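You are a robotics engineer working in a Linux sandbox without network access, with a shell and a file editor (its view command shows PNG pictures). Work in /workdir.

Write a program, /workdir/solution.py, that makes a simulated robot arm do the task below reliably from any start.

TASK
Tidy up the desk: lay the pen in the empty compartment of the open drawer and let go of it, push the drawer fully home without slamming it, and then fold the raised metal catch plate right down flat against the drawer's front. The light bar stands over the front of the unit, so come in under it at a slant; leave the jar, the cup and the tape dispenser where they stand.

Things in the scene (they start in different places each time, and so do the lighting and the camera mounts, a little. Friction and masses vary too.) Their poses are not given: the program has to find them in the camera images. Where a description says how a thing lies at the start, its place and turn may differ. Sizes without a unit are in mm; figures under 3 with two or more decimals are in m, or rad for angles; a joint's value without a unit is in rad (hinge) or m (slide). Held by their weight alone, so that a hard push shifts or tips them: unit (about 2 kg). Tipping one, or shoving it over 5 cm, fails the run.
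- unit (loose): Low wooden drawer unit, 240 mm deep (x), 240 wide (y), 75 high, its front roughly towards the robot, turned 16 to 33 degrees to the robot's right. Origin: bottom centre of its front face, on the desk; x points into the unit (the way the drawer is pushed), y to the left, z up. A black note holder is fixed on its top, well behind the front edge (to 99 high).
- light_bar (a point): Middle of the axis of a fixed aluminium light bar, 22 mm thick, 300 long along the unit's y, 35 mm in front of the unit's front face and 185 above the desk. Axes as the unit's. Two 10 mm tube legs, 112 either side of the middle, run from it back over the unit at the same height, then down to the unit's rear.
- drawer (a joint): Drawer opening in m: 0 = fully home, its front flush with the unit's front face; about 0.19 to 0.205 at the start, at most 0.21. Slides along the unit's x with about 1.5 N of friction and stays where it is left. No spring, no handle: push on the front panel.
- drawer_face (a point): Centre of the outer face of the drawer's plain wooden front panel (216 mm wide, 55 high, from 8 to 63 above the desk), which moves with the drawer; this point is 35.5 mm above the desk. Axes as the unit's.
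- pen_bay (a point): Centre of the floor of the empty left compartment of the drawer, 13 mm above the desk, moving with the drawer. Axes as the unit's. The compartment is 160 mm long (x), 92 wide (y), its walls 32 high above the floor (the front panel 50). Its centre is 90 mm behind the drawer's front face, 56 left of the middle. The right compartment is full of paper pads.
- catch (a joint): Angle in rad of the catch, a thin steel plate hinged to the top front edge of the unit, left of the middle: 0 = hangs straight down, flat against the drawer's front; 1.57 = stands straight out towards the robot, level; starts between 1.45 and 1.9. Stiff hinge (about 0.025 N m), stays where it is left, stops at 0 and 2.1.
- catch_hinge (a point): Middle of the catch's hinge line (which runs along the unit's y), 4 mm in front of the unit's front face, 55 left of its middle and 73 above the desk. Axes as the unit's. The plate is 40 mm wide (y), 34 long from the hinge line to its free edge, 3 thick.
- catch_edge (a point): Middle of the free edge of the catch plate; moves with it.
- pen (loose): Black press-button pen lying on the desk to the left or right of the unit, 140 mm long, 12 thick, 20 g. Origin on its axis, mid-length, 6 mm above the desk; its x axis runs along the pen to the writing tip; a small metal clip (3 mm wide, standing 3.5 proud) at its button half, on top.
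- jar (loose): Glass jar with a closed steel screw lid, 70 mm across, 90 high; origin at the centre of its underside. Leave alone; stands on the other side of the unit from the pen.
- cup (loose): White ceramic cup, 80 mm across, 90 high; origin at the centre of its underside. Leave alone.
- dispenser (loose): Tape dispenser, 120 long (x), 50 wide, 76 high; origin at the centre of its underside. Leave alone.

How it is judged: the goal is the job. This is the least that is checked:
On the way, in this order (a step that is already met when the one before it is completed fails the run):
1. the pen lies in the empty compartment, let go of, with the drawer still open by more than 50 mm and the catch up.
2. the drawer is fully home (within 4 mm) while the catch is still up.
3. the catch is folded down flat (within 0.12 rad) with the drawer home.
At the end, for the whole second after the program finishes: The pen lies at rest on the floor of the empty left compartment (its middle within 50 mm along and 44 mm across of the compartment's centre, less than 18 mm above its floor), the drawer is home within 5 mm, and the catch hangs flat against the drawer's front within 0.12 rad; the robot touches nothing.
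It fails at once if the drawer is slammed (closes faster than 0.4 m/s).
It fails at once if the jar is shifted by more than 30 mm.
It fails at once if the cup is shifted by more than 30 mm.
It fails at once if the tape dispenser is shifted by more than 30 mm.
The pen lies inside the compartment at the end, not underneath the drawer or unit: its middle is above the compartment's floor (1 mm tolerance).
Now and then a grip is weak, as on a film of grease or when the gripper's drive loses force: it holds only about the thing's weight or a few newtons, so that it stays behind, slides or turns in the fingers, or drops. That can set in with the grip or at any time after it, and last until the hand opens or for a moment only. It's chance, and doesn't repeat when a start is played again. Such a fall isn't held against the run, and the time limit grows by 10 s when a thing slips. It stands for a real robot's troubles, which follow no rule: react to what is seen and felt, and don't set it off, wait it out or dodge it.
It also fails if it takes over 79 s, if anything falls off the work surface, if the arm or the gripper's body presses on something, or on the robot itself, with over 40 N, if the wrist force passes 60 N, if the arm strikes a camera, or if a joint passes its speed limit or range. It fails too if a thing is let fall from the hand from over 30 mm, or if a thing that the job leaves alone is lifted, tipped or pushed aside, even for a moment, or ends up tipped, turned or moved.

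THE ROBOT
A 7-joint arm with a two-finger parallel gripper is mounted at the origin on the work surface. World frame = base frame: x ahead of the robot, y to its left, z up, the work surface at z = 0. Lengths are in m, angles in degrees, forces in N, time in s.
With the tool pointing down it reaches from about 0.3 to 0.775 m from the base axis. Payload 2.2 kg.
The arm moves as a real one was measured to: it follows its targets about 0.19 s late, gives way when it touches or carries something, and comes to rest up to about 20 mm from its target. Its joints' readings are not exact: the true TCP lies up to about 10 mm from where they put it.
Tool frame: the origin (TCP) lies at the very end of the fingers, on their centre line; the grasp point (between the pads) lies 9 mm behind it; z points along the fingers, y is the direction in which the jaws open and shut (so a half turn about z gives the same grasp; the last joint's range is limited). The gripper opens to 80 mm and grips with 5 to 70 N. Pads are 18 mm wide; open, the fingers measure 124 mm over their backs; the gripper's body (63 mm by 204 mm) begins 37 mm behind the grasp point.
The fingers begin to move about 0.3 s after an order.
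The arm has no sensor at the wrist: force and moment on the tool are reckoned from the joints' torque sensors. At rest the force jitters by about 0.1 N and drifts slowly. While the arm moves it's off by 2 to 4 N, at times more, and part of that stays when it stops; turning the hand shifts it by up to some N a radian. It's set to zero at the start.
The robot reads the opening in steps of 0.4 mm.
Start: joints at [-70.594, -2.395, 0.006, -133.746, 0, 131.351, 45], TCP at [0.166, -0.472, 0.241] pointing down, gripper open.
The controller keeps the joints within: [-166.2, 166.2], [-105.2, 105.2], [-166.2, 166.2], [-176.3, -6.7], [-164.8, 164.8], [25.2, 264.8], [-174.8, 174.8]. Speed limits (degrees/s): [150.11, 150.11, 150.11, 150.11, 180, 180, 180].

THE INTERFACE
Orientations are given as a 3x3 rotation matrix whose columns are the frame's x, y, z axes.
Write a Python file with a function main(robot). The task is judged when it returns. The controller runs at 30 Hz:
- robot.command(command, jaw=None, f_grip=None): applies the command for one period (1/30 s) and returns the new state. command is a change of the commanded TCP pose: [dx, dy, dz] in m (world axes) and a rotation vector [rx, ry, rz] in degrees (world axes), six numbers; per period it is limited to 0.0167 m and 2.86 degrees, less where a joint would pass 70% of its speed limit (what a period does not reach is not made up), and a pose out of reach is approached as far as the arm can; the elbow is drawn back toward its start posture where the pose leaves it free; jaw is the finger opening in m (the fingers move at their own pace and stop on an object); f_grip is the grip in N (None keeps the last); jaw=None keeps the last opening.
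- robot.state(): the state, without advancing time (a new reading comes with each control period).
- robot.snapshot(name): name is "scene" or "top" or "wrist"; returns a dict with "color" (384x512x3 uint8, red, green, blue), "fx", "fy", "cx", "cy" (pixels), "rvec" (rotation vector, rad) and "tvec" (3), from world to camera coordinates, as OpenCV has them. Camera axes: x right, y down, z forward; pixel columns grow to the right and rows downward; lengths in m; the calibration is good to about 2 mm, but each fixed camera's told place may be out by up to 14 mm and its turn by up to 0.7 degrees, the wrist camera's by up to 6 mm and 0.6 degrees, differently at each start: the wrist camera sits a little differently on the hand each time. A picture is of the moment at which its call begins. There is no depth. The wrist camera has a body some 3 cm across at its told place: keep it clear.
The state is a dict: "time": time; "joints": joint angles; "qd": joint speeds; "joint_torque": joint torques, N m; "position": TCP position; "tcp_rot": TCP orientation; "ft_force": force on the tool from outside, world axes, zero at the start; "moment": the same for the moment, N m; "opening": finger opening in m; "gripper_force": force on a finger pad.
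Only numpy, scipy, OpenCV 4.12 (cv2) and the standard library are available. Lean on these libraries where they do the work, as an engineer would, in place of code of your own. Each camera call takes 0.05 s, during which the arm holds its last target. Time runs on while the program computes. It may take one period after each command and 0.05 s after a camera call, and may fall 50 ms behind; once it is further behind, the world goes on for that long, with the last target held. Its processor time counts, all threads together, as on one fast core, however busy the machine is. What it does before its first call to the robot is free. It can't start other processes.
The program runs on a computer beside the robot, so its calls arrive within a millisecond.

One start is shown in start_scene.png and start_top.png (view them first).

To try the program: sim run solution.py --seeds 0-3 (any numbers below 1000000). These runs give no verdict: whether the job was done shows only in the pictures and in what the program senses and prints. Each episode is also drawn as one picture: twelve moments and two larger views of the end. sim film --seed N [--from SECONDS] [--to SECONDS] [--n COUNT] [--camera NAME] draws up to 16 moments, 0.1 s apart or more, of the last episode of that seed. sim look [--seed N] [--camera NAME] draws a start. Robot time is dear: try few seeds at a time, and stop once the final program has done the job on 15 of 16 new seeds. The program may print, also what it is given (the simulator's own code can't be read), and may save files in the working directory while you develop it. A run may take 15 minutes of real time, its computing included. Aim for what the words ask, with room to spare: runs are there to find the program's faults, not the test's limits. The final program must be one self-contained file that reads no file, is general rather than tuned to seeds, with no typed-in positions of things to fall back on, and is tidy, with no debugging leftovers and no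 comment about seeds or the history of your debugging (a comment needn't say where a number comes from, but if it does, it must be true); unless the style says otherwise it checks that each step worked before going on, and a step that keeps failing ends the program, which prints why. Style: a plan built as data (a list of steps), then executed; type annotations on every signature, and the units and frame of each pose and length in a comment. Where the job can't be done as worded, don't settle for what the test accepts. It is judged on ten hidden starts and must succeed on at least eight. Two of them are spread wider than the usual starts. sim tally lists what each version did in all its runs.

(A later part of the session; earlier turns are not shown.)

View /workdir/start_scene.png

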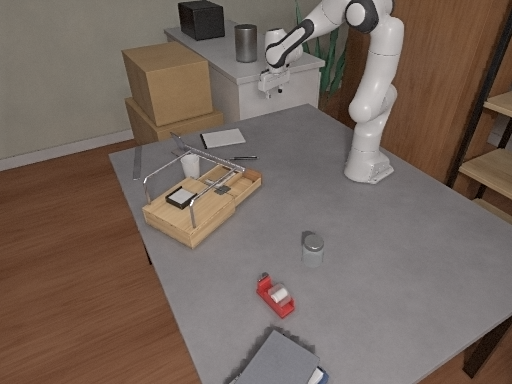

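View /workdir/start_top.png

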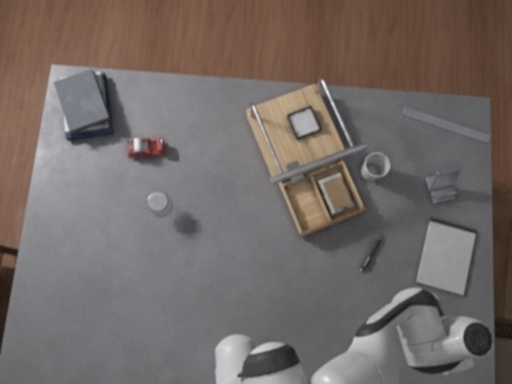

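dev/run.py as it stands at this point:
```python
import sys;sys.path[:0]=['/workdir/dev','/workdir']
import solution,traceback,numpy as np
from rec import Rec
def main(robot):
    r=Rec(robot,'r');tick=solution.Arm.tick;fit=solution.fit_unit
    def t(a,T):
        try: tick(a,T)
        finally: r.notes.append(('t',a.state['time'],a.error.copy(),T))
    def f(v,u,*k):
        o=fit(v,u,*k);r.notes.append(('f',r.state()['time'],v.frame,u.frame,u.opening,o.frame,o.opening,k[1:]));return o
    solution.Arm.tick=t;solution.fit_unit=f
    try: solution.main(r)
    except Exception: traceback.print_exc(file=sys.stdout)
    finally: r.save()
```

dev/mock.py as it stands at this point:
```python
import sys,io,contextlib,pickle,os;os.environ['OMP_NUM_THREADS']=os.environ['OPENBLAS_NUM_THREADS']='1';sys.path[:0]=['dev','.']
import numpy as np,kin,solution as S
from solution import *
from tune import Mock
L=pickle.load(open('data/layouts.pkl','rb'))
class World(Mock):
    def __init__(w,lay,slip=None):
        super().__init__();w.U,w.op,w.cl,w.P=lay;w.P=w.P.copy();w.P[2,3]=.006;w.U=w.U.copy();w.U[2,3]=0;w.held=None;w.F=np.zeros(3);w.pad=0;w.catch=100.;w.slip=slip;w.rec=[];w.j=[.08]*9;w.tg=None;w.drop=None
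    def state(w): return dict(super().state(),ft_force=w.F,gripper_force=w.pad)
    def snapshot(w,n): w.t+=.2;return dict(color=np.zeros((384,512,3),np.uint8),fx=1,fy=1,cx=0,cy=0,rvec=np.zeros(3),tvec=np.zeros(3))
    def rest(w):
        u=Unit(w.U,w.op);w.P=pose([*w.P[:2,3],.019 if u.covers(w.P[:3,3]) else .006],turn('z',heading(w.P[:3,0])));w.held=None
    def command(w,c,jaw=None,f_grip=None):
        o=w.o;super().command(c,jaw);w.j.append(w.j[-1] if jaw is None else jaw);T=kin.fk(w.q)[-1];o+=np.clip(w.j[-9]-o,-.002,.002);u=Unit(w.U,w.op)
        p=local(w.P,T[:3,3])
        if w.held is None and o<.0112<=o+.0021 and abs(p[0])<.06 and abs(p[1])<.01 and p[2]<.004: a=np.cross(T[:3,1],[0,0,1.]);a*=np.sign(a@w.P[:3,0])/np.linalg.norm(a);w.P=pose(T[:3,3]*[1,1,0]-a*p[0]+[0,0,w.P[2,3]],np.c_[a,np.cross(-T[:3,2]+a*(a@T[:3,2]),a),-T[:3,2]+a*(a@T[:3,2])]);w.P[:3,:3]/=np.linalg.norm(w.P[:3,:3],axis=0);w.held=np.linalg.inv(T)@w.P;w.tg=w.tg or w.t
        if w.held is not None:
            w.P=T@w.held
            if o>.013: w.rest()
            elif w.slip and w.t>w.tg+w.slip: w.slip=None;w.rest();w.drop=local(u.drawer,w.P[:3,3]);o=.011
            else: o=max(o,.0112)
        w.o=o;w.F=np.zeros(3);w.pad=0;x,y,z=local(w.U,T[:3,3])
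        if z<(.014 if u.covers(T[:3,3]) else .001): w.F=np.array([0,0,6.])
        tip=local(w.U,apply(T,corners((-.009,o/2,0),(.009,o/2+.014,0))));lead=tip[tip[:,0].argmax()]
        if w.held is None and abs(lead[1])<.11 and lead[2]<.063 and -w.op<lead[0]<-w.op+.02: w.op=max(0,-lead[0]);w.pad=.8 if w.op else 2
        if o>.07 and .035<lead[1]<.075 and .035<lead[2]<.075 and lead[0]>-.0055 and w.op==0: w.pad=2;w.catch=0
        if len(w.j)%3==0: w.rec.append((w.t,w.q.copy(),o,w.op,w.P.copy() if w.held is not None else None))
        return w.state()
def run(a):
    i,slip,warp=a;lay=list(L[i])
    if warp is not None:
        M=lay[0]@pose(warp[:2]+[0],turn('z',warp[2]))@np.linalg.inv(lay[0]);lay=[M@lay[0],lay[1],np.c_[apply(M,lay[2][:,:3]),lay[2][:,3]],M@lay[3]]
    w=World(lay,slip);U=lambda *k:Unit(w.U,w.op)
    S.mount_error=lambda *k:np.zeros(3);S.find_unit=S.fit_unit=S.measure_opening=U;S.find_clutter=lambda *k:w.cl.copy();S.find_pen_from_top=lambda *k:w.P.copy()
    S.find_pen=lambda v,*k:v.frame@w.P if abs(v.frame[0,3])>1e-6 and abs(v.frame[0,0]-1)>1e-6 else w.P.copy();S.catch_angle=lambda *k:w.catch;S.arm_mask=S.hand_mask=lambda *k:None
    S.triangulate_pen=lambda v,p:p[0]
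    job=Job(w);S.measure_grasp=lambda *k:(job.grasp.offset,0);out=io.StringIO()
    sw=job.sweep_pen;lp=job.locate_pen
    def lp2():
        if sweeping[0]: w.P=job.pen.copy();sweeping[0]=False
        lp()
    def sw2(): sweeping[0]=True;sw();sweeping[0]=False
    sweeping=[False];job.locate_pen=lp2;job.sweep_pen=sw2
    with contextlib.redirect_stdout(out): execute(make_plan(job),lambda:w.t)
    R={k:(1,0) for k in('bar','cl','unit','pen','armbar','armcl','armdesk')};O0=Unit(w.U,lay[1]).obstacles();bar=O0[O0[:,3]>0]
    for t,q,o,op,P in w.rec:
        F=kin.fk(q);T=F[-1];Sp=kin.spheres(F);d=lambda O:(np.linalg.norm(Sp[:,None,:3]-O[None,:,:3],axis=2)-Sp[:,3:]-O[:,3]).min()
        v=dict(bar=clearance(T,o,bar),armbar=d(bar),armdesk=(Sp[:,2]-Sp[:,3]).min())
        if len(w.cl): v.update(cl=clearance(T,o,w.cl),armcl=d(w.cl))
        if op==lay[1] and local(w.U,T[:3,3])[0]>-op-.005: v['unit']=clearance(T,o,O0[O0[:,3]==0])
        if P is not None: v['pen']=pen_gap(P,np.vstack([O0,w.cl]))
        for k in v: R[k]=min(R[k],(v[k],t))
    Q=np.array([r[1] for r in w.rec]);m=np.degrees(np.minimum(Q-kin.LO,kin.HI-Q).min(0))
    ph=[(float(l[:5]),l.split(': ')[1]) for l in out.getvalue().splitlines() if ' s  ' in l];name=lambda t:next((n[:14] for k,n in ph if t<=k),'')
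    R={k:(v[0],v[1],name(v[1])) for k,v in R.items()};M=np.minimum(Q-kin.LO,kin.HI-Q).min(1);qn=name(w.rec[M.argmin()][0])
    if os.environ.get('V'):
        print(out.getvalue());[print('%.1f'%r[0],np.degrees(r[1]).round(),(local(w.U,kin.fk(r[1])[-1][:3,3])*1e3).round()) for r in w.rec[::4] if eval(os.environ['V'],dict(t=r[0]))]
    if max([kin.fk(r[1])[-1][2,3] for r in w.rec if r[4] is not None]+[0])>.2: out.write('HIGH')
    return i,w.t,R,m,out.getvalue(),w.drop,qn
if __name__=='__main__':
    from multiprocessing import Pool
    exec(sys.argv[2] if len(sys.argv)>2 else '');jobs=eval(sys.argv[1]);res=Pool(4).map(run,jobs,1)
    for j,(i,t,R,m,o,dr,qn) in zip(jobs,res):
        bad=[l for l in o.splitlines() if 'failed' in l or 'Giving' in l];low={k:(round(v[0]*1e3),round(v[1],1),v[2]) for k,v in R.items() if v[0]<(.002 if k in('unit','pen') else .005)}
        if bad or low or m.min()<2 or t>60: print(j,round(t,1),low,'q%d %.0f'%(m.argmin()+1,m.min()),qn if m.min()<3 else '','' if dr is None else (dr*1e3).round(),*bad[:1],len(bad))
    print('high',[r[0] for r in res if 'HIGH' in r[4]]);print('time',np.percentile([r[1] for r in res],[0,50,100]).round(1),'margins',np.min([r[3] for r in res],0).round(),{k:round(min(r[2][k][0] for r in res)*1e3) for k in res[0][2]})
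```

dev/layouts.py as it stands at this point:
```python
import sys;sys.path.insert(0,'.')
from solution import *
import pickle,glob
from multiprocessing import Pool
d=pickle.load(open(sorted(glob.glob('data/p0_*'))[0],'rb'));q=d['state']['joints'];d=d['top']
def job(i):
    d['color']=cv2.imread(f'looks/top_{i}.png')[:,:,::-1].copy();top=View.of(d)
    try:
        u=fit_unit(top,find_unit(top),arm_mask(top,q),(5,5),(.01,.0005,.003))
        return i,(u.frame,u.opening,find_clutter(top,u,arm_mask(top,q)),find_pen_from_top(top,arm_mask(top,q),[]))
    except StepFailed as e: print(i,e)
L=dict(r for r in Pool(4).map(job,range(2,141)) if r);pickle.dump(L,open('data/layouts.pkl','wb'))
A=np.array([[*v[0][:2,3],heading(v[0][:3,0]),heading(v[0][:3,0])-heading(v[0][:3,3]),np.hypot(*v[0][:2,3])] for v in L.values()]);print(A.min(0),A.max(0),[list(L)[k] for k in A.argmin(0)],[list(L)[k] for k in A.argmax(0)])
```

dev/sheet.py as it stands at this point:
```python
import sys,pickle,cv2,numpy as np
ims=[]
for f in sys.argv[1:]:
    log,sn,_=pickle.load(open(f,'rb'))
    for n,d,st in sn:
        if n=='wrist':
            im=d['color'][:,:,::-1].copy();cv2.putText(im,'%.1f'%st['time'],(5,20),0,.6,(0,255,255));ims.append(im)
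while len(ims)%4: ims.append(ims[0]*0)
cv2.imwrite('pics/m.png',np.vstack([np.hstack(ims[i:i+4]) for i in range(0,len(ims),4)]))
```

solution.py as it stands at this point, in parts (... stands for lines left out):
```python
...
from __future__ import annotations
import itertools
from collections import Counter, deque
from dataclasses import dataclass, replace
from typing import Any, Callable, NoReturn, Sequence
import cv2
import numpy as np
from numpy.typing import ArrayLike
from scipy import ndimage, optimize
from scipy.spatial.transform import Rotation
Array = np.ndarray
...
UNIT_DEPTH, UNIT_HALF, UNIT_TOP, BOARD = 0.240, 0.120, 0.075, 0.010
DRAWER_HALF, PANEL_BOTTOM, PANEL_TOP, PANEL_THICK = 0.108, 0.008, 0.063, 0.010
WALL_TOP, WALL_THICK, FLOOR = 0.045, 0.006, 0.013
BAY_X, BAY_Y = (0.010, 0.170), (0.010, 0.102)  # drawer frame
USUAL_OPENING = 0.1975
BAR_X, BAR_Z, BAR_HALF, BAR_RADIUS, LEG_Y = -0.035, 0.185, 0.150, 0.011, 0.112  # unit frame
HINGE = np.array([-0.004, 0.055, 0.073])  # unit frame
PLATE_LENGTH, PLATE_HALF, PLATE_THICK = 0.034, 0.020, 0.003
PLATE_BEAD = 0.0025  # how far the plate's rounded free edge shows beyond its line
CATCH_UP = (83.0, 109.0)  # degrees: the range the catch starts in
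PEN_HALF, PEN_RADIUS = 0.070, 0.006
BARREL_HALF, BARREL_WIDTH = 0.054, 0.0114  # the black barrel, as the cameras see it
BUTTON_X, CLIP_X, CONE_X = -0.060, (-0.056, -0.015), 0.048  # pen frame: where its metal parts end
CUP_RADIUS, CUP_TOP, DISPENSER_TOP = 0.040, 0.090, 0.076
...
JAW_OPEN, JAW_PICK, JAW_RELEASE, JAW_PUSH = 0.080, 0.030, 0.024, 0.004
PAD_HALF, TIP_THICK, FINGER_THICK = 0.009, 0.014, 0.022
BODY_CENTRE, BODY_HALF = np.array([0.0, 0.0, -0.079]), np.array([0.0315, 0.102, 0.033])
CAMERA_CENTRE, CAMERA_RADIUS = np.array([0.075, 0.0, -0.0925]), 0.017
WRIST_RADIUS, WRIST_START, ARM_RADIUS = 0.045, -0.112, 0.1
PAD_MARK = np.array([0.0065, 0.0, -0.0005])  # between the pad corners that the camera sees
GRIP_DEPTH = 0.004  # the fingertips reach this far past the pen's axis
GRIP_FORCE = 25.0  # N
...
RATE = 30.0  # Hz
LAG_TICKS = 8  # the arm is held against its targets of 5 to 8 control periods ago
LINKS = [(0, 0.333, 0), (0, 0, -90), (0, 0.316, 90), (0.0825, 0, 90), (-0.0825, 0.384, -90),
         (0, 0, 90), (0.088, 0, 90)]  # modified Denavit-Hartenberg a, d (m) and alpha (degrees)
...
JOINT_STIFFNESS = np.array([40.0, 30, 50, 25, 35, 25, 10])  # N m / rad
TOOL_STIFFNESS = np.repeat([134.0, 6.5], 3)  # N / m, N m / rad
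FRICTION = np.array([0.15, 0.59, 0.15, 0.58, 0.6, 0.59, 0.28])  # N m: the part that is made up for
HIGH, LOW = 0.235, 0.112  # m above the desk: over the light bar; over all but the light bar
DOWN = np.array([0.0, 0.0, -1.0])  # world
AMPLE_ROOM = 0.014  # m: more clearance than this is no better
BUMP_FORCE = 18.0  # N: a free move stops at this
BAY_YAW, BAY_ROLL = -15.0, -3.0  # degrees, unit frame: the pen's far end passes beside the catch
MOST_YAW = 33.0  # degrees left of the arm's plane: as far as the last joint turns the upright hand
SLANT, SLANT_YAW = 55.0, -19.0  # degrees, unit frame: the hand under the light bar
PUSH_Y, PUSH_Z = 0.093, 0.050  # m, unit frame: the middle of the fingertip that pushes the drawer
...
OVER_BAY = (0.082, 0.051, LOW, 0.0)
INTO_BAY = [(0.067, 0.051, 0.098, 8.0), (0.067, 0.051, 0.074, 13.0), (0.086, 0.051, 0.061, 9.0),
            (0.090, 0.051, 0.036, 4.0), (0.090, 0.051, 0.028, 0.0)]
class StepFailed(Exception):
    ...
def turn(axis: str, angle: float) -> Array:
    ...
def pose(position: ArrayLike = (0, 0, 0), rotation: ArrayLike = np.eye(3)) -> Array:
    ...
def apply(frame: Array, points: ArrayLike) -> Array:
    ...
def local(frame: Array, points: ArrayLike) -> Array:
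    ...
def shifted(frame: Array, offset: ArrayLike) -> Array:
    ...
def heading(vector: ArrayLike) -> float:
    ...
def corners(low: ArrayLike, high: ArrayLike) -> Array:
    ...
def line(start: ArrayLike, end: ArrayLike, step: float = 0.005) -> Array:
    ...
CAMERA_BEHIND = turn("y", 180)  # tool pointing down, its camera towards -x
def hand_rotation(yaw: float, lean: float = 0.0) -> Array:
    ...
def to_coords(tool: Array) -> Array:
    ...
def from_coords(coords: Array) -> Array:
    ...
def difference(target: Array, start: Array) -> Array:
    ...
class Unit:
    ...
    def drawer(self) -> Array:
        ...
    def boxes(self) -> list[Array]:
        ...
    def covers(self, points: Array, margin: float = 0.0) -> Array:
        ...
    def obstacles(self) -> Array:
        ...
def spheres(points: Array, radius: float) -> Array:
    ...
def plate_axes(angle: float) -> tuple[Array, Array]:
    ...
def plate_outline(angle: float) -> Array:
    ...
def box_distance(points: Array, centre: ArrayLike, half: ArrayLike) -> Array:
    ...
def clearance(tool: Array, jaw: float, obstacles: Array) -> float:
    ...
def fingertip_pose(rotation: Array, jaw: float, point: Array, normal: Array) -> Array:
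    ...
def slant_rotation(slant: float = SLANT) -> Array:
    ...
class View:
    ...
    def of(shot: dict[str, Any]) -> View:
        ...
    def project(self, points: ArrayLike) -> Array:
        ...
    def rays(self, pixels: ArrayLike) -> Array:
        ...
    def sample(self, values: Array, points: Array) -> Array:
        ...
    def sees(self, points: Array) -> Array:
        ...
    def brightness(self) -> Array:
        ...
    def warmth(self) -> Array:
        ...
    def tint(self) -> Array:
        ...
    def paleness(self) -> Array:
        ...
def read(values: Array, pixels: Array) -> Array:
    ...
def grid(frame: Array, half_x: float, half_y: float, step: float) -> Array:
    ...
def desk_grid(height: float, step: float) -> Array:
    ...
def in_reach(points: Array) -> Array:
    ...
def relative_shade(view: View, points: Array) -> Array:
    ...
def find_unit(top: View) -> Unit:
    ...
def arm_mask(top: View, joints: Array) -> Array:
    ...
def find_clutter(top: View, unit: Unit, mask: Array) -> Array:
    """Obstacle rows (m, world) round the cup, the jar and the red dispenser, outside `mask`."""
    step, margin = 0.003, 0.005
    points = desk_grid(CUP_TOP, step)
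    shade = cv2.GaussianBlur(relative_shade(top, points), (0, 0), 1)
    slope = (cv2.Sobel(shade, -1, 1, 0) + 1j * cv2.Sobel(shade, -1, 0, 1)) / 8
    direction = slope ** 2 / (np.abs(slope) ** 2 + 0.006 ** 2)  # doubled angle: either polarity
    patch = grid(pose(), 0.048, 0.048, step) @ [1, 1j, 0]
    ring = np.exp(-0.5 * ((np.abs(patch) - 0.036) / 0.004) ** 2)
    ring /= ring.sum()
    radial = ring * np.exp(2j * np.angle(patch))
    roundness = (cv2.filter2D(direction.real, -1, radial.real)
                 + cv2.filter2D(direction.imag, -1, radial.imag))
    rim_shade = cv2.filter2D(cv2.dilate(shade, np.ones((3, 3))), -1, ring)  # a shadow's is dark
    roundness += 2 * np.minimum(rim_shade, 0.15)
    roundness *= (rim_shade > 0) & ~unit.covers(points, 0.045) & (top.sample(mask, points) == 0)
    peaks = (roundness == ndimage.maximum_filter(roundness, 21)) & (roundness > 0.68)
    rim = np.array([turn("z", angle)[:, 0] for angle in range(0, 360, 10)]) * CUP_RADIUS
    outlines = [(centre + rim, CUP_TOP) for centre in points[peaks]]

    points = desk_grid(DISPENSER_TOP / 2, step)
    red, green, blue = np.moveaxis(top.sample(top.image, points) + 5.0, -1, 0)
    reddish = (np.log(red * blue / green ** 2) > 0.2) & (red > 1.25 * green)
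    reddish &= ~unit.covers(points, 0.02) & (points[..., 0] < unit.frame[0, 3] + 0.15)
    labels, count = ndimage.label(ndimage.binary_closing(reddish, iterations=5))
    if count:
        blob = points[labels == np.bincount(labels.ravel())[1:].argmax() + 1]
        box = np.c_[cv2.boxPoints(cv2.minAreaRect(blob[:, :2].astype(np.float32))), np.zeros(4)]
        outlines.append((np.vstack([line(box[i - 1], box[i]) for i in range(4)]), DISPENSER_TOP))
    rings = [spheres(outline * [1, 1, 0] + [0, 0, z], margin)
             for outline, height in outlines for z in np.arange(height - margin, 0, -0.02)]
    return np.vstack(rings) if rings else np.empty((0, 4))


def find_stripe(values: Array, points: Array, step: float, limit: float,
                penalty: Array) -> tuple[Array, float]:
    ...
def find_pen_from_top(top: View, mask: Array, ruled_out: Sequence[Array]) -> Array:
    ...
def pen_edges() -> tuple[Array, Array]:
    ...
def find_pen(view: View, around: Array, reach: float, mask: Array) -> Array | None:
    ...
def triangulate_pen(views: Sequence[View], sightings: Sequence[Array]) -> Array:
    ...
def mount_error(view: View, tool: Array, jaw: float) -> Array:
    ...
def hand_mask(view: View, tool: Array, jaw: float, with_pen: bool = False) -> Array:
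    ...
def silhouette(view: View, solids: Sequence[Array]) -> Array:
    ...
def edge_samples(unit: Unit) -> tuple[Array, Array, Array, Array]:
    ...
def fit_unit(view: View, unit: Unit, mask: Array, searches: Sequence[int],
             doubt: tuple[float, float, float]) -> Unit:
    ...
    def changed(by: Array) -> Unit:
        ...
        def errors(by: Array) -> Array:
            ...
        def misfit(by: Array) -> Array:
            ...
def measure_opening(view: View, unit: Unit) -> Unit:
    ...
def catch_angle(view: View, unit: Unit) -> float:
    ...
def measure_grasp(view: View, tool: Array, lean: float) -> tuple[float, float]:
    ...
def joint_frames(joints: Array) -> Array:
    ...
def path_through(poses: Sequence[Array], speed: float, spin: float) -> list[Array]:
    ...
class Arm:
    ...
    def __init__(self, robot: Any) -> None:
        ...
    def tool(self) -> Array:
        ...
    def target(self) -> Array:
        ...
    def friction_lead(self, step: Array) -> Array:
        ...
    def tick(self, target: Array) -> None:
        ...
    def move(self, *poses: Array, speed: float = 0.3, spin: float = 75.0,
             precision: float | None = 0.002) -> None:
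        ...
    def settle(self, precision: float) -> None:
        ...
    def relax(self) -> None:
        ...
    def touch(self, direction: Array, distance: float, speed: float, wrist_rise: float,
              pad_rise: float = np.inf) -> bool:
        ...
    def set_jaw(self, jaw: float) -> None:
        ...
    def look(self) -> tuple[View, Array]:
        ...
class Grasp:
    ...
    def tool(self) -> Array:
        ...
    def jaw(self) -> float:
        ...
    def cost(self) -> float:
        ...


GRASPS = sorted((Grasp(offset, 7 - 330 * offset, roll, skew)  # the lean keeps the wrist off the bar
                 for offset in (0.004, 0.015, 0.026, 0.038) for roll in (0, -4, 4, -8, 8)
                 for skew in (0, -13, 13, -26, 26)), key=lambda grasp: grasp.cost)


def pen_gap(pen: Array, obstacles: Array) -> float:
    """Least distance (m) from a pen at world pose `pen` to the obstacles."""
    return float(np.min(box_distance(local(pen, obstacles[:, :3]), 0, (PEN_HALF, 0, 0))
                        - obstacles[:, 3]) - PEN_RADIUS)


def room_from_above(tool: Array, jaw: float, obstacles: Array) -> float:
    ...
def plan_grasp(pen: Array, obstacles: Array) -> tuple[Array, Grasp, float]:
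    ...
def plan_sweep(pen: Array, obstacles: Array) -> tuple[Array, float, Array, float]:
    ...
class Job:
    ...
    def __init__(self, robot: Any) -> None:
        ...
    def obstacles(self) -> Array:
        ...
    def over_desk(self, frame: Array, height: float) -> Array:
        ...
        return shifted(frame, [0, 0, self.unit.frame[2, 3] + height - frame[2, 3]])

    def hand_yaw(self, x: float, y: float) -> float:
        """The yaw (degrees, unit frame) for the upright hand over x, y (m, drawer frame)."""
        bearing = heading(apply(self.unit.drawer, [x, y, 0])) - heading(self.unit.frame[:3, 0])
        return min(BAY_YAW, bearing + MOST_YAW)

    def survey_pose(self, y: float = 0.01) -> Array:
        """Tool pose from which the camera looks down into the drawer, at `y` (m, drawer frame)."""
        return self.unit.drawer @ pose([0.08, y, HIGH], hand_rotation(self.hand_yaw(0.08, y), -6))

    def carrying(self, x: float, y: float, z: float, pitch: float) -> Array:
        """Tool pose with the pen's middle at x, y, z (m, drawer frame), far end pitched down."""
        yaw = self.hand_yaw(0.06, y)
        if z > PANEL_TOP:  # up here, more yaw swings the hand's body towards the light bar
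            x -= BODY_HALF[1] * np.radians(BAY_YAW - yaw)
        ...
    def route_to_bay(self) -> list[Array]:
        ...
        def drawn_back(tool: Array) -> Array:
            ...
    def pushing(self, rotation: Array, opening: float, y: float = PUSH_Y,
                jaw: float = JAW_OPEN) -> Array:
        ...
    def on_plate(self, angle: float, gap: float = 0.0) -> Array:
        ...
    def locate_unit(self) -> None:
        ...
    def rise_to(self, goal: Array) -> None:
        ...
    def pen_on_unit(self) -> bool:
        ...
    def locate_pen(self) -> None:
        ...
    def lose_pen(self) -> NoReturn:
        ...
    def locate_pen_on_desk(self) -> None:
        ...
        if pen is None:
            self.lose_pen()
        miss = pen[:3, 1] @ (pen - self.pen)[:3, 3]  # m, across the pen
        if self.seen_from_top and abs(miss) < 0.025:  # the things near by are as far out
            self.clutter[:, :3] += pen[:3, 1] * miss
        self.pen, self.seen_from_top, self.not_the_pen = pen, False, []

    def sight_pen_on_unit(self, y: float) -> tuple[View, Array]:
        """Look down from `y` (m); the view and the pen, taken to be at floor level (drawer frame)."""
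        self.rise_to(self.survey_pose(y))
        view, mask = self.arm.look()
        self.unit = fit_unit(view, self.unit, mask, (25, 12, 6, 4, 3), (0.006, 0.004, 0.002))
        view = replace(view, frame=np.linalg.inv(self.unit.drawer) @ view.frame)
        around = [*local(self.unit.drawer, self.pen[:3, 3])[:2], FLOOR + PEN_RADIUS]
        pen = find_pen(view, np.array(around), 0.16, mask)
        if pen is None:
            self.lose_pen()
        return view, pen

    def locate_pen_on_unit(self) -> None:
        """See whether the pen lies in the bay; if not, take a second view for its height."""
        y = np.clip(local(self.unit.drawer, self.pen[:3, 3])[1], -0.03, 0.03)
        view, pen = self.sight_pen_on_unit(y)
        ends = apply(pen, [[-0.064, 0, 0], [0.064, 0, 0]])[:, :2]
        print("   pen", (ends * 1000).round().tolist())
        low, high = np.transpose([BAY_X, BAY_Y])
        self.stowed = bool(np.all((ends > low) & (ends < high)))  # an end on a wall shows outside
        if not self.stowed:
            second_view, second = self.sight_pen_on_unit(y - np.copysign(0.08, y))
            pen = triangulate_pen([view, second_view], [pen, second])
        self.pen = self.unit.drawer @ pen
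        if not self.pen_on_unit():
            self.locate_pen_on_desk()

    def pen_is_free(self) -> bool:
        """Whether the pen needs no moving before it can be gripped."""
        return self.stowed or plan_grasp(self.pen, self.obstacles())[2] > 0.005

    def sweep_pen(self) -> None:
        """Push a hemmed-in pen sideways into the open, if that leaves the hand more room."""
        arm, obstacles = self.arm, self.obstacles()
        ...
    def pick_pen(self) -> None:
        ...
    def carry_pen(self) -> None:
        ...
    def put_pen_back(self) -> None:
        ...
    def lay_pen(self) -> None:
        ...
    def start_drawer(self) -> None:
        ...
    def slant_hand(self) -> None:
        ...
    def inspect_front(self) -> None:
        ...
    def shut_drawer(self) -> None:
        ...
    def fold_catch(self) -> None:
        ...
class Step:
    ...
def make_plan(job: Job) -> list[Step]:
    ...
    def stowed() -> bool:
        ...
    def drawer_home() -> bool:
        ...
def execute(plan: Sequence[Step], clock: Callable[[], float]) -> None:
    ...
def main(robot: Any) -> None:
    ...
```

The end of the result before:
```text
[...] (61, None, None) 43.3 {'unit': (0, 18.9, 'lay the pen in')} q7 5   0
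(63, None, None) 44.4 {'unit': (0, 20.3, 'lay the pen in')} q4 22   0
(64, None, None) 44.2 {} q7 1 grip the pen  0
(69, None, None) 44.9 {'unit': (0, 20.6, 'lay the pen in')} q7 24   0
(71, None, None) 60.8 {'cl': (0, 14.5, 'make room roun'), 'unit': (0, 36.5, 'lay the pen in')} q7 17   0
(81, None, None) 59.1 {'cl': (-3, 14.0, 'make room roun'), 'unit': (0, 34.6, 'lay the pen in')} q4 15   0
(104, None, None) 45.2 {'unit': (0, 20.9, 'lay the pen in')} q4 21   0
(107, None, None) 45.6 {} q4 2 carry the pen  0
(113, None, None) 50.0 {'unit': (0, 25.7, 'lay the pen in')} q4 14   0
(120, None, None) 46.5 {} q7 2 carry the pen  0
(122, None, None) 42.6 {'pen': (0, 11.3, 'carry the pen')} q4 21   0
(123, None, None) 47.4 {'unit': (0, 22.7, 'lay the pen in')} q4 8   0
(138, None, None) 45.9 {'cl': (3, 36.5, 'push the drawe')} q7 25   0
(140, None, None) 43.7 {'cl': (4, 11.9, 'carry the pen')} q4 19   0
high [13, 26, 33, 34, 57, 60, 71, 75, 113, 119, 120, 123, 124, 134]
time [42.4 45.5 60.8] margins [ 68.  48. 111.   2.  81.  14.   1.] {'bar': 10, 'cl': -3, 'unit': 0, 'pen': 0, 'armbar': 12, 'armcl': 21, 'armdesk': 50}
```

```bash
cd /workdir && python3 - <<'E'
import sys;sys.path[:0]=['.','dev']
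from solution import *
import pickle,glob
L=pickle.load(open('data/layouts.pkl','rb'));d=pickle.load(open(sorted(glob.glob('data/p0_*'))[0],'rb'))['top'];ims=[]
for i,(U,o,cl,p) in L.items():
    if (cl[:,2]>.08).sum()>=72: continue
    im=cv2.imread(f'looks/top_{i}.png');d['color']=im;top=View.of(d)
    for x in top.project(cl[cl[:,2]>.068,:3]): cv2.circle(im,tuple(x.round().astype(int)),0,(255,0,255))
    for x in top.project(apply(p,[[-.07,0,0],[.07,0,0]])): cv2.circle(im,tuple(x.round().astype(int)),2,(0,255,255),-1)
    cv2.putText(im,str(i),(95,280),0,.7,(255,255,255),2);ims.append(cv2.resize(im[70:290,90:450],None,fx=.9,fy=.9,interpolation=cv2.INTER_AREA))
while len(ims)%6: ims.append(ims[0]*0)
cv2.imwrite('pics/m.png',np.vstack([np.hstack(ims[i:i+6]) for i in range(0,len(ims),6)]))
E
python3 dev/mock.py "[(i,s,None) for i in (5,7,9,13) for s in (.3,.8,2,2.8,3.4,4.5,6,8)]" 2>&1 | sed 's/np.float64//g' | cut -c1-220
```

View /workdir/pics/m.png

```text
(5, 0.3, None) 51.4 {} q4 24  [111. 234.   6.]  11.7 s  failed: carry the pen: the pen slipped out of the fingers 1
(5, 0.8, None) 51.5 {} q4 24  [114. 235.   6.]  12.2 s  failed: carry the pen: the pen slipped out of the fingers 1
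(5, 2, None) 55.9 {'unit': (0, 31.6, 'lay the pen in')} q4 24  [ 31. 206.   6.]  13.4 s  failed: carry the pen: the pen slipped out of the fingers 1
(5, 2.8, None) 58.8 {'bar': (0, 25.0, 'carry the pen'), 'unit': (2, 23.5, 'grip the pen'), 'pen': (-5, 24.1, 'carry the pen')} q7 23  [47. 58. 19.]  14.2 s  failed: carry the pen: the pen slipped out of the fingers 1
(5, 3.4, None) 38.4 {} q4 24  [83. 50. 19.]  14.8 s  failed: carry the pen: the pen slipped out of the fingers 1
(5, 4.5, None) 39.5 {} q4 24  [72. 55. 19.]  15.9 s  failed: lay the pen in the bay: the pen slipped out of the fingers 1
(5, 6, None) 41.1 {} q4 24  [74. 51. 19.]  17.4 s  failed: lay the pen in the bay: the pen slipped out of the fingers 1
(5, 8, None) 43.4 {} q4 24  [87. 52. 19.]  19.4 s  failed: lay the pen in the bay: the pen slipped out of the fingers 1
(7, 0.3, None) 52.4 {} q7 25  [-128. -272.    6.]  12.4 s  failed: carry the pen: the pen slipped out of the fingers 1
(7, 0.8, None) 52.5 {} q7 25  [-125. -274.    6.]  12.9 s  failed: carry the pen: the pen slipped out of the fingers 1
(7, 2, None) 57.7 {} q7 25  [ -79. -175.    6.]  14.1 s  failed: carry the pen: the pen slipped out of the fingers 1
(7, 2.8, None) 25.4 {} q4 30  [ -5. -16.   6.]  14.9 s  failed: carry the pen: the pen slipped out of the fingers 6
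(7, 3.4, None) 39.0 {} q4 26  [72. 52. 19.]  15.5 s  failed: carry the pen: the pen slipped out of the fingers 1
(7, 4.5, None) 40.1 {} q4 26  [83. 51. 19.]  16.6 s  failed: lay the pen in the bay: the pen slipped out of the fingers 1
(7, 6, None) 57.0 {'unit': (2, 25.9, 'grip the pen'), 'pen': (-5, 26.1, 'carry the pen')} q7 24  [68. 51. 19.]  18.0 s  failed: lay the pen in the bay: the pen slipped out of the fingers 1
(7, 8, None) 43.9 {} q4 26  [90. 51. 19.]  20.0 s  failed: lay the pen in the bay: the pen slipped out of the fingers 1
(9, 0.3, None) 50.0 {} q7 10  [  17. -240.    6.]  11.6 s  failed: carry the pen: the pen slipped out of the fingers 1
(9, 0.8, None) 50.1 {} q7 10  [  18. -242.    6.]  12.1 s  failed: carry the pen: the pen slipped out of the fingers 1
(9, 2, None) 57.3 {'pen': (-6, 23.9, 'carry the pen')} q7 10  [  31. -135.    6.]  13.3 s  failed: carry the pen: the pen slipped out of the fingers 1
(9, 2.8, None) 24.2 {} q7 10  [52. 45. 19.]  14.1 s  failed: carry the pen: the pen slipped out of the fingers 6
(9, 3.4, None) 38.2 {} q7 10  [79. 54. 19.]  14.7 s  failed: carry the pen: the pen slipped out of the fingers 1
(9, 4.5, None) 26.1 {} q7 10  [66. 53. 19.]  15.8 s  failed: lay the pen in the bay: the pen slipped out of the fingers 6
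(9, 6, None) 41.0 {} q7 10  [84. 51. 19.]  17.3 s  failed: lay the pen in the bay: the pen slipped out of the fingers 1
(13, 0.3, None) 56.0 {} q4 20  [238. 256.   6.]  13.6 s  failed: carry the pen: the pen slipped out of the fingers 1
(13, 0.8, None) 56.1 {} q4 20  [239. 256.   6.]  14.1 s  failed: carry the pen: the pen slipped out of the fingers 1
(13, 2, None) 56.7 {} q4 20  [238. 256.   6.]  15.3 s  failed: carry the pen: the pen slipped out of the fingers 1
(13, 2.8, None) 55.6 {} q4 20  [192. 213.   6.]  16.1 s  failed: carry the pen: the pen slipped out of the fingers 1
(13, 3.4, None) 21.7 {} q7 27  [157. 182.   6.]  16.7 s  failed: carry the pen: the pen slipped out of the fingers 6
(13, 4.5, None) 27.8 {} q7 23  [ 95. 115.   6.]  17.8 s  failed: carry the pen: the pen slipped out of the fingers 6
(13, 6, None) 29.8 {} q7 23  [27. 53. 19.]  19.3 s  failed: carry the pen: the pen slipped out of the fingers 6
(13, 8, None) 44.8 {} q4 20  [76. 52. 19.]  21.3 s  failed: lay the pen in the bay: the pen slipped out of the fingers 1
high [5, 13, 13, 13, 13, 13, 13, 13, 13]
time [21.7 44.4 58.8] margins [ 96.  56. 146.  15. 116.  24.  10.] {'bar': 0, 'cl': 13, 'unit': 0, 'pen': -6, 'armbar': 15, 'armcl': 60, 'armdesk': 51}
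```

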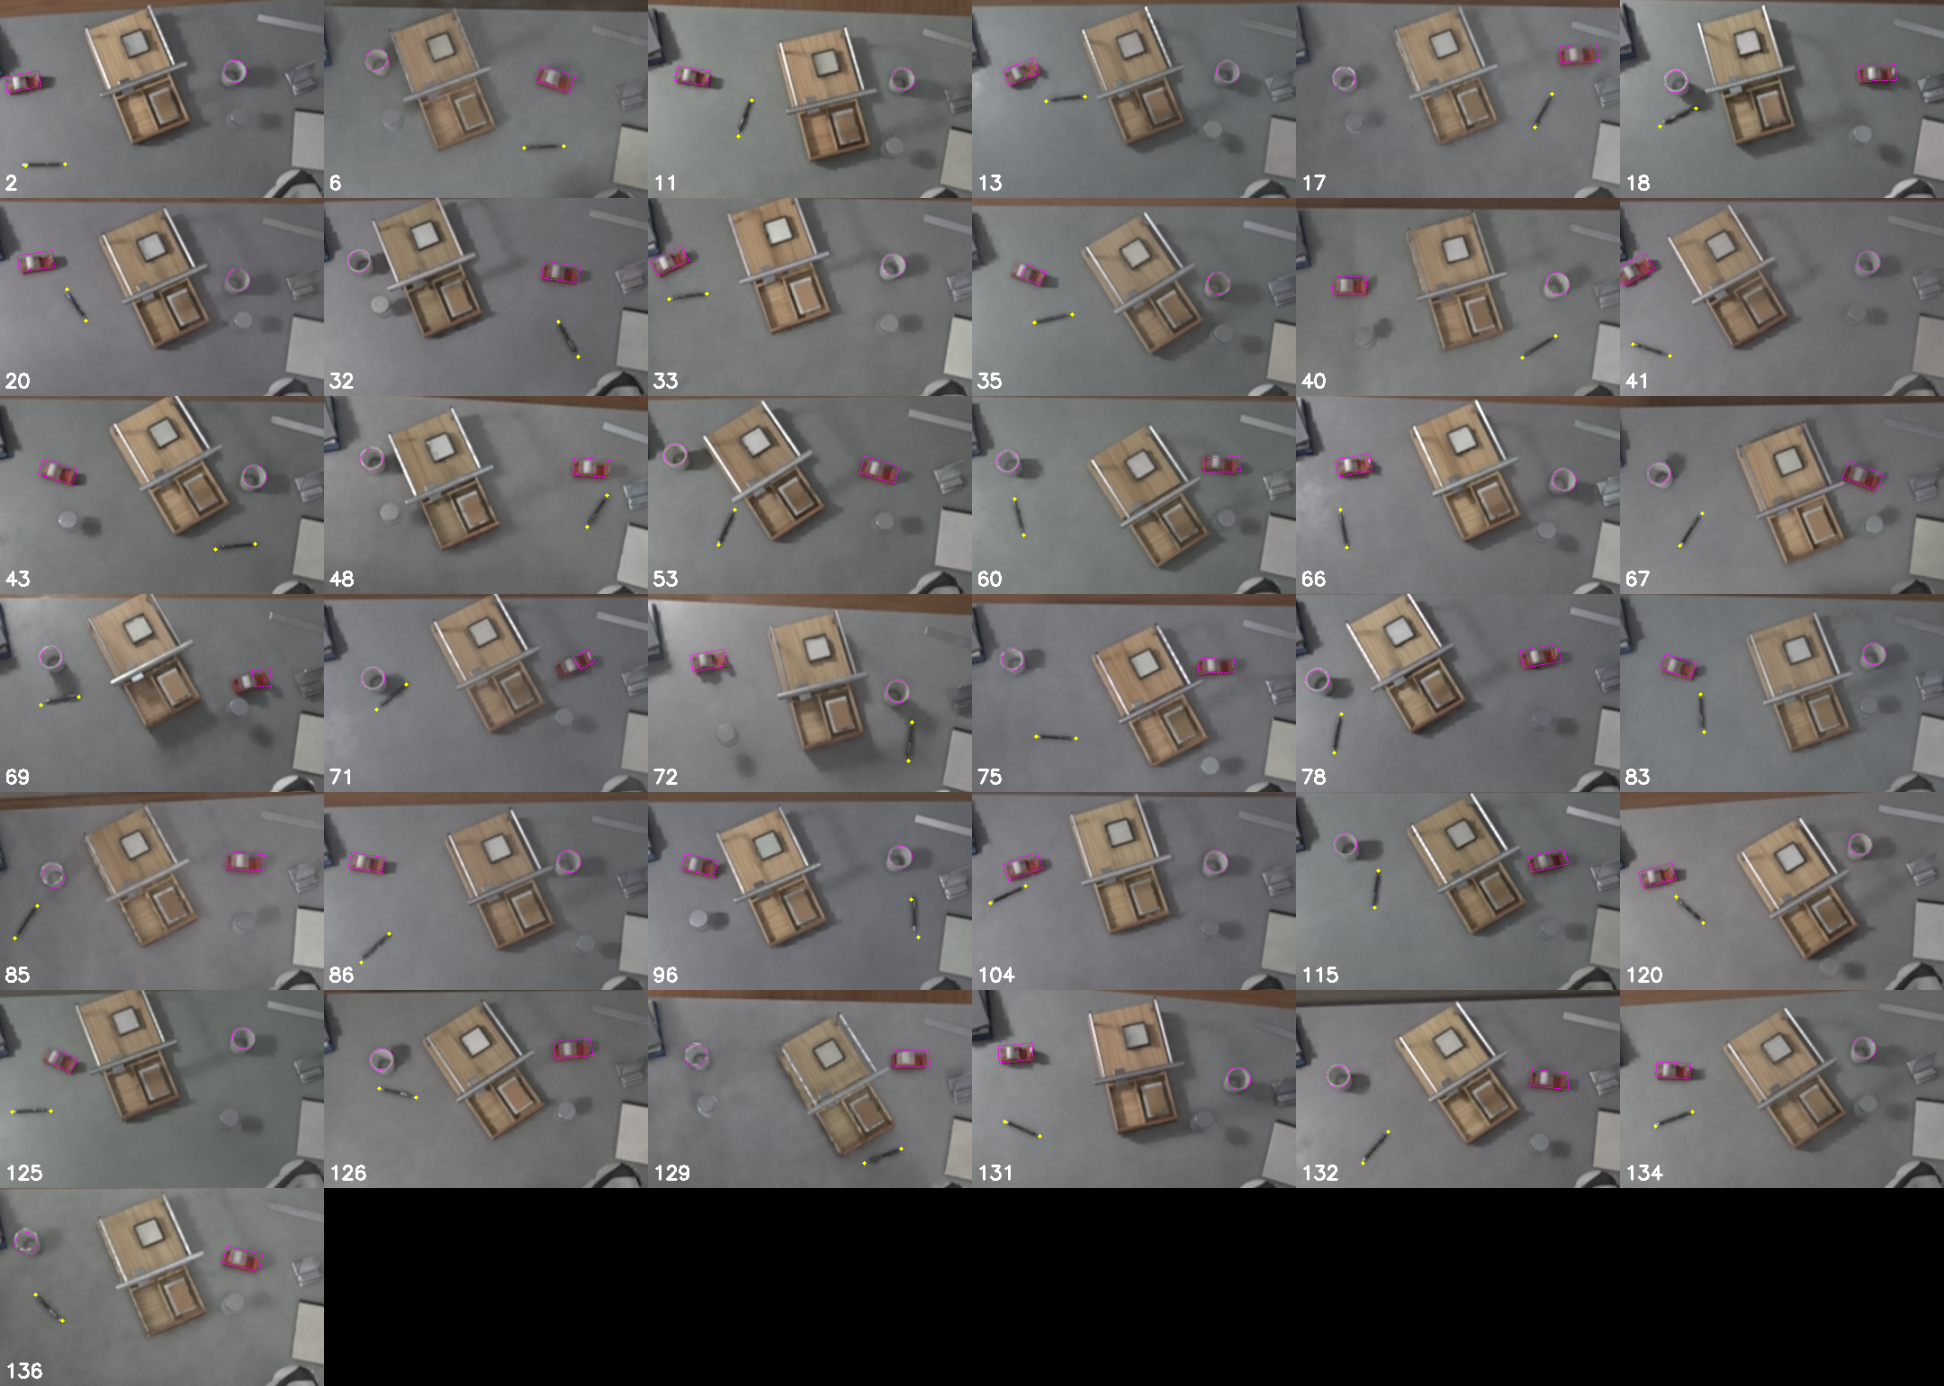

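```bash
cd /workdir && python3 - <<'E'
s=open('solution.py').read()
def rep(a,b,n=1):
    global s
    assert s.count(a)==n,(s.count(a),a)
    s=s.replace(a,b)
def between(a,b,new):
    global s
    i=s.index(a);j=s.index(b,i);s=s[:i]+new+s[j:]
rep('''    labels, count = ndimage.label(ndimage.binary_closing(reddish, iterations=5))
    if count:
        blob = points[labels == np.bincount(labels.ravel())[1:].argmax() + 1]
''','''    reddish = ndimage.binary_opening(reddish)
    labels, count = ndimage.label(ndimage.binary_dilation(reddish, iterations=10))  # over the roll
    if count:
        blob = points[reddish & (labels == np.bincount(labels[reddish]).argmax())]
''')
rep('''    def survey_pose(self, y: float = 0.01) -> Array:
        """Tool pose from which the camera looks down into the drawer, at `y` (m, drawer frame)."""
        return self.unit.drawer @ pose([0.08, y, HIGH], hand_rotation(self.hand_yaw(0.08, y), -6))
''','''    def survey_pose(self, x: float = 0.08, y: float = 0.01) -> Array:
        """Tool pose over x, y (m, drawer frame) from which the camera looks into the drawer."""
        return self.unit.drawer @ pose([x, y, HIGH], hand_rotation(self.hand_yaw(x, y), -6))
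''')
rep('''    def sight_pen_on_unit(self, y: float) -> tuple[View, Array]:
        """Look down from `y` (m); the view and the pen, taken to be at floor level (drawer frame)."""
        self.rise_to(self.survey_pose(y))
''','''    def sight_pen_on_unit(self, place: Array) -> tuple[View, Array]:
        """The view from over `place` (m), and the pen as if at floor level; all in drawer frame."""
        self.rise_to(self.survey_pose(*place))
''')
between("    def locate_pen_on_unit(","    def pen_is_free",'''    def locate_pen_on_unit(self) -> None:
        """See whether the pen lies in the bay; in doubt, take a second view for its height."""
        place = np.array([0.08, np.clip(local(self.unit.drawer, self.pen[:3, 3])[1], -0.03, 0.03)])
        view, pen = self.sight_pen_on_unit(place)
        print("   pen", (apply(pen, [[-0.064, 0, 0], [0.064, 0, 0]])[:, :2] * 1000).round().tolist())
        self.stowed = lies_in_bay(pen, PEN_HALF)  # an end that rests on a wall shows outside
        if not self.stowed:
            across = pen[:2, 1] * np.copysign(0.07, pen[:2, 1] @ ([0, 0.01] - place))
            second_view, second = self.sight_pen_on_unit(place + across)
            pen = triangulate_pen([view, second_view], [pen, second])
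            print("   pen", (apply(pen, [[-0.064, 0, 0], [0.064, 0, 0]]) * 1000).round().tolist())
            self.stowed = lies_in_bay(pen, 0.05)
        self.pen = self.unit.drawer @ pen
        if not self.pen_on_unit():
            self.locate_pen_on_desk()

''')
rep('''def pen_gap(''','''def lies_in_bay(pen: Array, reach: float) -> bool:
    """Whether a pen (drawer frame) is low in the bay for `reach` (m) either side of its middle."""
    low, high = np.transpose([BAY_X, BAY_Y, (0, FLOOR + PEN_RADIUS + 0.014)])
    ends = apply(pen, [[-reach, 0, 0], [reach, 0, 0]])
    return bool(np.all((ends > low) & (ends < high)))


def pen_gap(''')
open('solution.py','w').write(s)
E
python3 dev/layouts.py; python3 - <<'E'
import pickle,numpy as np,cv2
L=pickle.load(open('/workdir/data/layouts.pkl','rb'))
D={i:sorted(cv2.minAreaRect((v[2][np.abs(v[2][:,2]-.071)<.002,:2]*1e3).astype(np.float32))[1]) for i,v in L.items()}
A=np.array(list(D.values()));print(np.percentile(A,[0,5,50,95,100],axis=0).round().T,{i:np.round(d) for i,d in D.items() if d[1]<110 or d[1]>150 or d[0]>80})
E
mkdir -p data/done; mv data/r_* data/done/; sim run dev/run.py --seeds 15,44,60
```

```text
[ 0.53451112 -0.1360646   9.66631196  2.75195501  0.54557659] [ 0.69869367  0.16839474 34.11312432 42.75332563  0.70601072] [75, 129, 58, 4, 75] [82, 62, 44, 44, 82]
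[[ 18.  54.  60.  66.  70.]
 [108. 116. 125. 133. 136.]] {30: array([ 18., 108.])}
seed 15: ran (40.17 s, 1.47 s of it while the program computed)
  peaks (forces smoothed over 0.04 s; joint_speed as a share of its limit): {'wrist_N': 8.82, 'joint_speed': 0.37}
  printed:
      4.8 s  done: find the unit
       pen score 1.42 other way 1.39
       pen score 1.75 other way 1.02
       pen [[7.0, 93.0], [134.0, 97.0]]
       pen score 1.91 other way 1.85
       pen [[8.0, 97.0, 4.0], [136.0, 99.0, 14.0]]
     10.7 s  done: find the pen
     15.4 s  done: push the drawer half way
     18.2 s  done: slant the hand
      drawer open 89.1 mm, catch at 101 degrees
     19.2 s  done: see the catch stand up
       felt True [-10.8  -0.4  -2. ]
      drawer open 2.5 mm, catch at 88 degrees
     25.4 s  done: push the drawer home
       felt False [13.9  1.1  3.3]
      drawer open 2.9 mm, catch at 46 degrees
     33.1 s  failed: fold the catch: what is seen afterwards is not as it should be
       felt True [-3.8 -0.1  1.7]
      drawer open 2.3 mm, catch at 0 degrees
     38.8 s  done: fold the catch
    The desk is tidy.
    /workdir/data/r_90530655.pkl
seed 44: ran (52.65 s, 1.15 s of it while the program computed)
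  peaks (forces smoothed over 0.04 s; joint_speed as a share of its limit): {'wrist_N': 8.81, 'joint_speed': 0.7}
  printed:
      5.0 s  done: find the unit
       pen score 3.37 other way 2.63
      7.9 s  done: find the pen
       Grasp(offset=0.004, lean=5.68, roll=0, skew=0) 14
       pen score 3.12 other way 2.56
     13.1 s  done: grip the pen
       held 2.9 2.3
       room 10.0
     19.0 s  done: carry the pen
     24.3 s  done: lay the pen in the bay
       pen score 2.73 other way 2.39
       pen [[151.0, 28.0], [27.0, 61.0]]
     27.4 s  done: see the pen lie in the bay
     32.0 s  done: push the drawer half way
     34.9 s  done: slant the hand
      drawer open 89.8 mm, catch at 112 degrees
     36.9 s  done: see the catch stand up
       felt True [ 4.7 -0.6 -0.1]
      drawer open 2.1 mm, catch at 106 degrees
     44.5 s  done: push the drawer home
       felt True [-2.  -0.9  2.6]
      drawer open 1.8 mm, catch at 1 degrees
     51.3 s  done: fold the catch
    The desk is tidy.
    /workdir/data/r_90679873.pkl
seed 60: ran (52.48 s, 0.94 s of it while the program computed)
  peaks (forces smoothed over 0.04 s; joint_speed as a share of its limit): {'wrist_N': 8.72, 'joint_speed': 0.55}
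  printed:
      4.8 s  done: find the unit
       pen score 2.55 other way 2.28
      8.0 s  done: find the pen
       Grasp(offset=0.004, lean=5.68, roll=0, skew=0) 14
       pen score 2.30 other way 2.25
     13.4 s  done: grip the pen
       held 2.9 5.0
       room 10.0
     19.3 s  done: carry the pen
     24.6 s  done: lay the pen in the bay
       pen score 2.56 other way 2.53
       pen [[43.0, 59.0], [163.0, 15.0]]
     27.7 s  done: see the pen lie in the bay
     32.4 s  done: push the drawer half way
     35.2 s  done: slant the hand
      drawer open 97.1 mm, catch at 103 degrees
     37.4 s  done: see the catch stand up
       felt True [-0.6 -0.2 -1.4]
      drawer open 0.8 mm, catch at 98 degrees
     44.6 s  done: push the drawer home
       felt True [-1.7 -1.   2.7]
      drawer open 0.7 mm, catch at 1 degrees
     51.1 s  done: fold the catch
    The desk is tidy.
    /workdir/data/r_90691977.pkl
seed 15 drawn, picture: /workdir/pics/film_14_15.png
seed 44 drawn, picture: /workdir/pics/film_14_44.png
seed 60 drawn, picture: /workdir/pics/film_14_60.png
3 run
```

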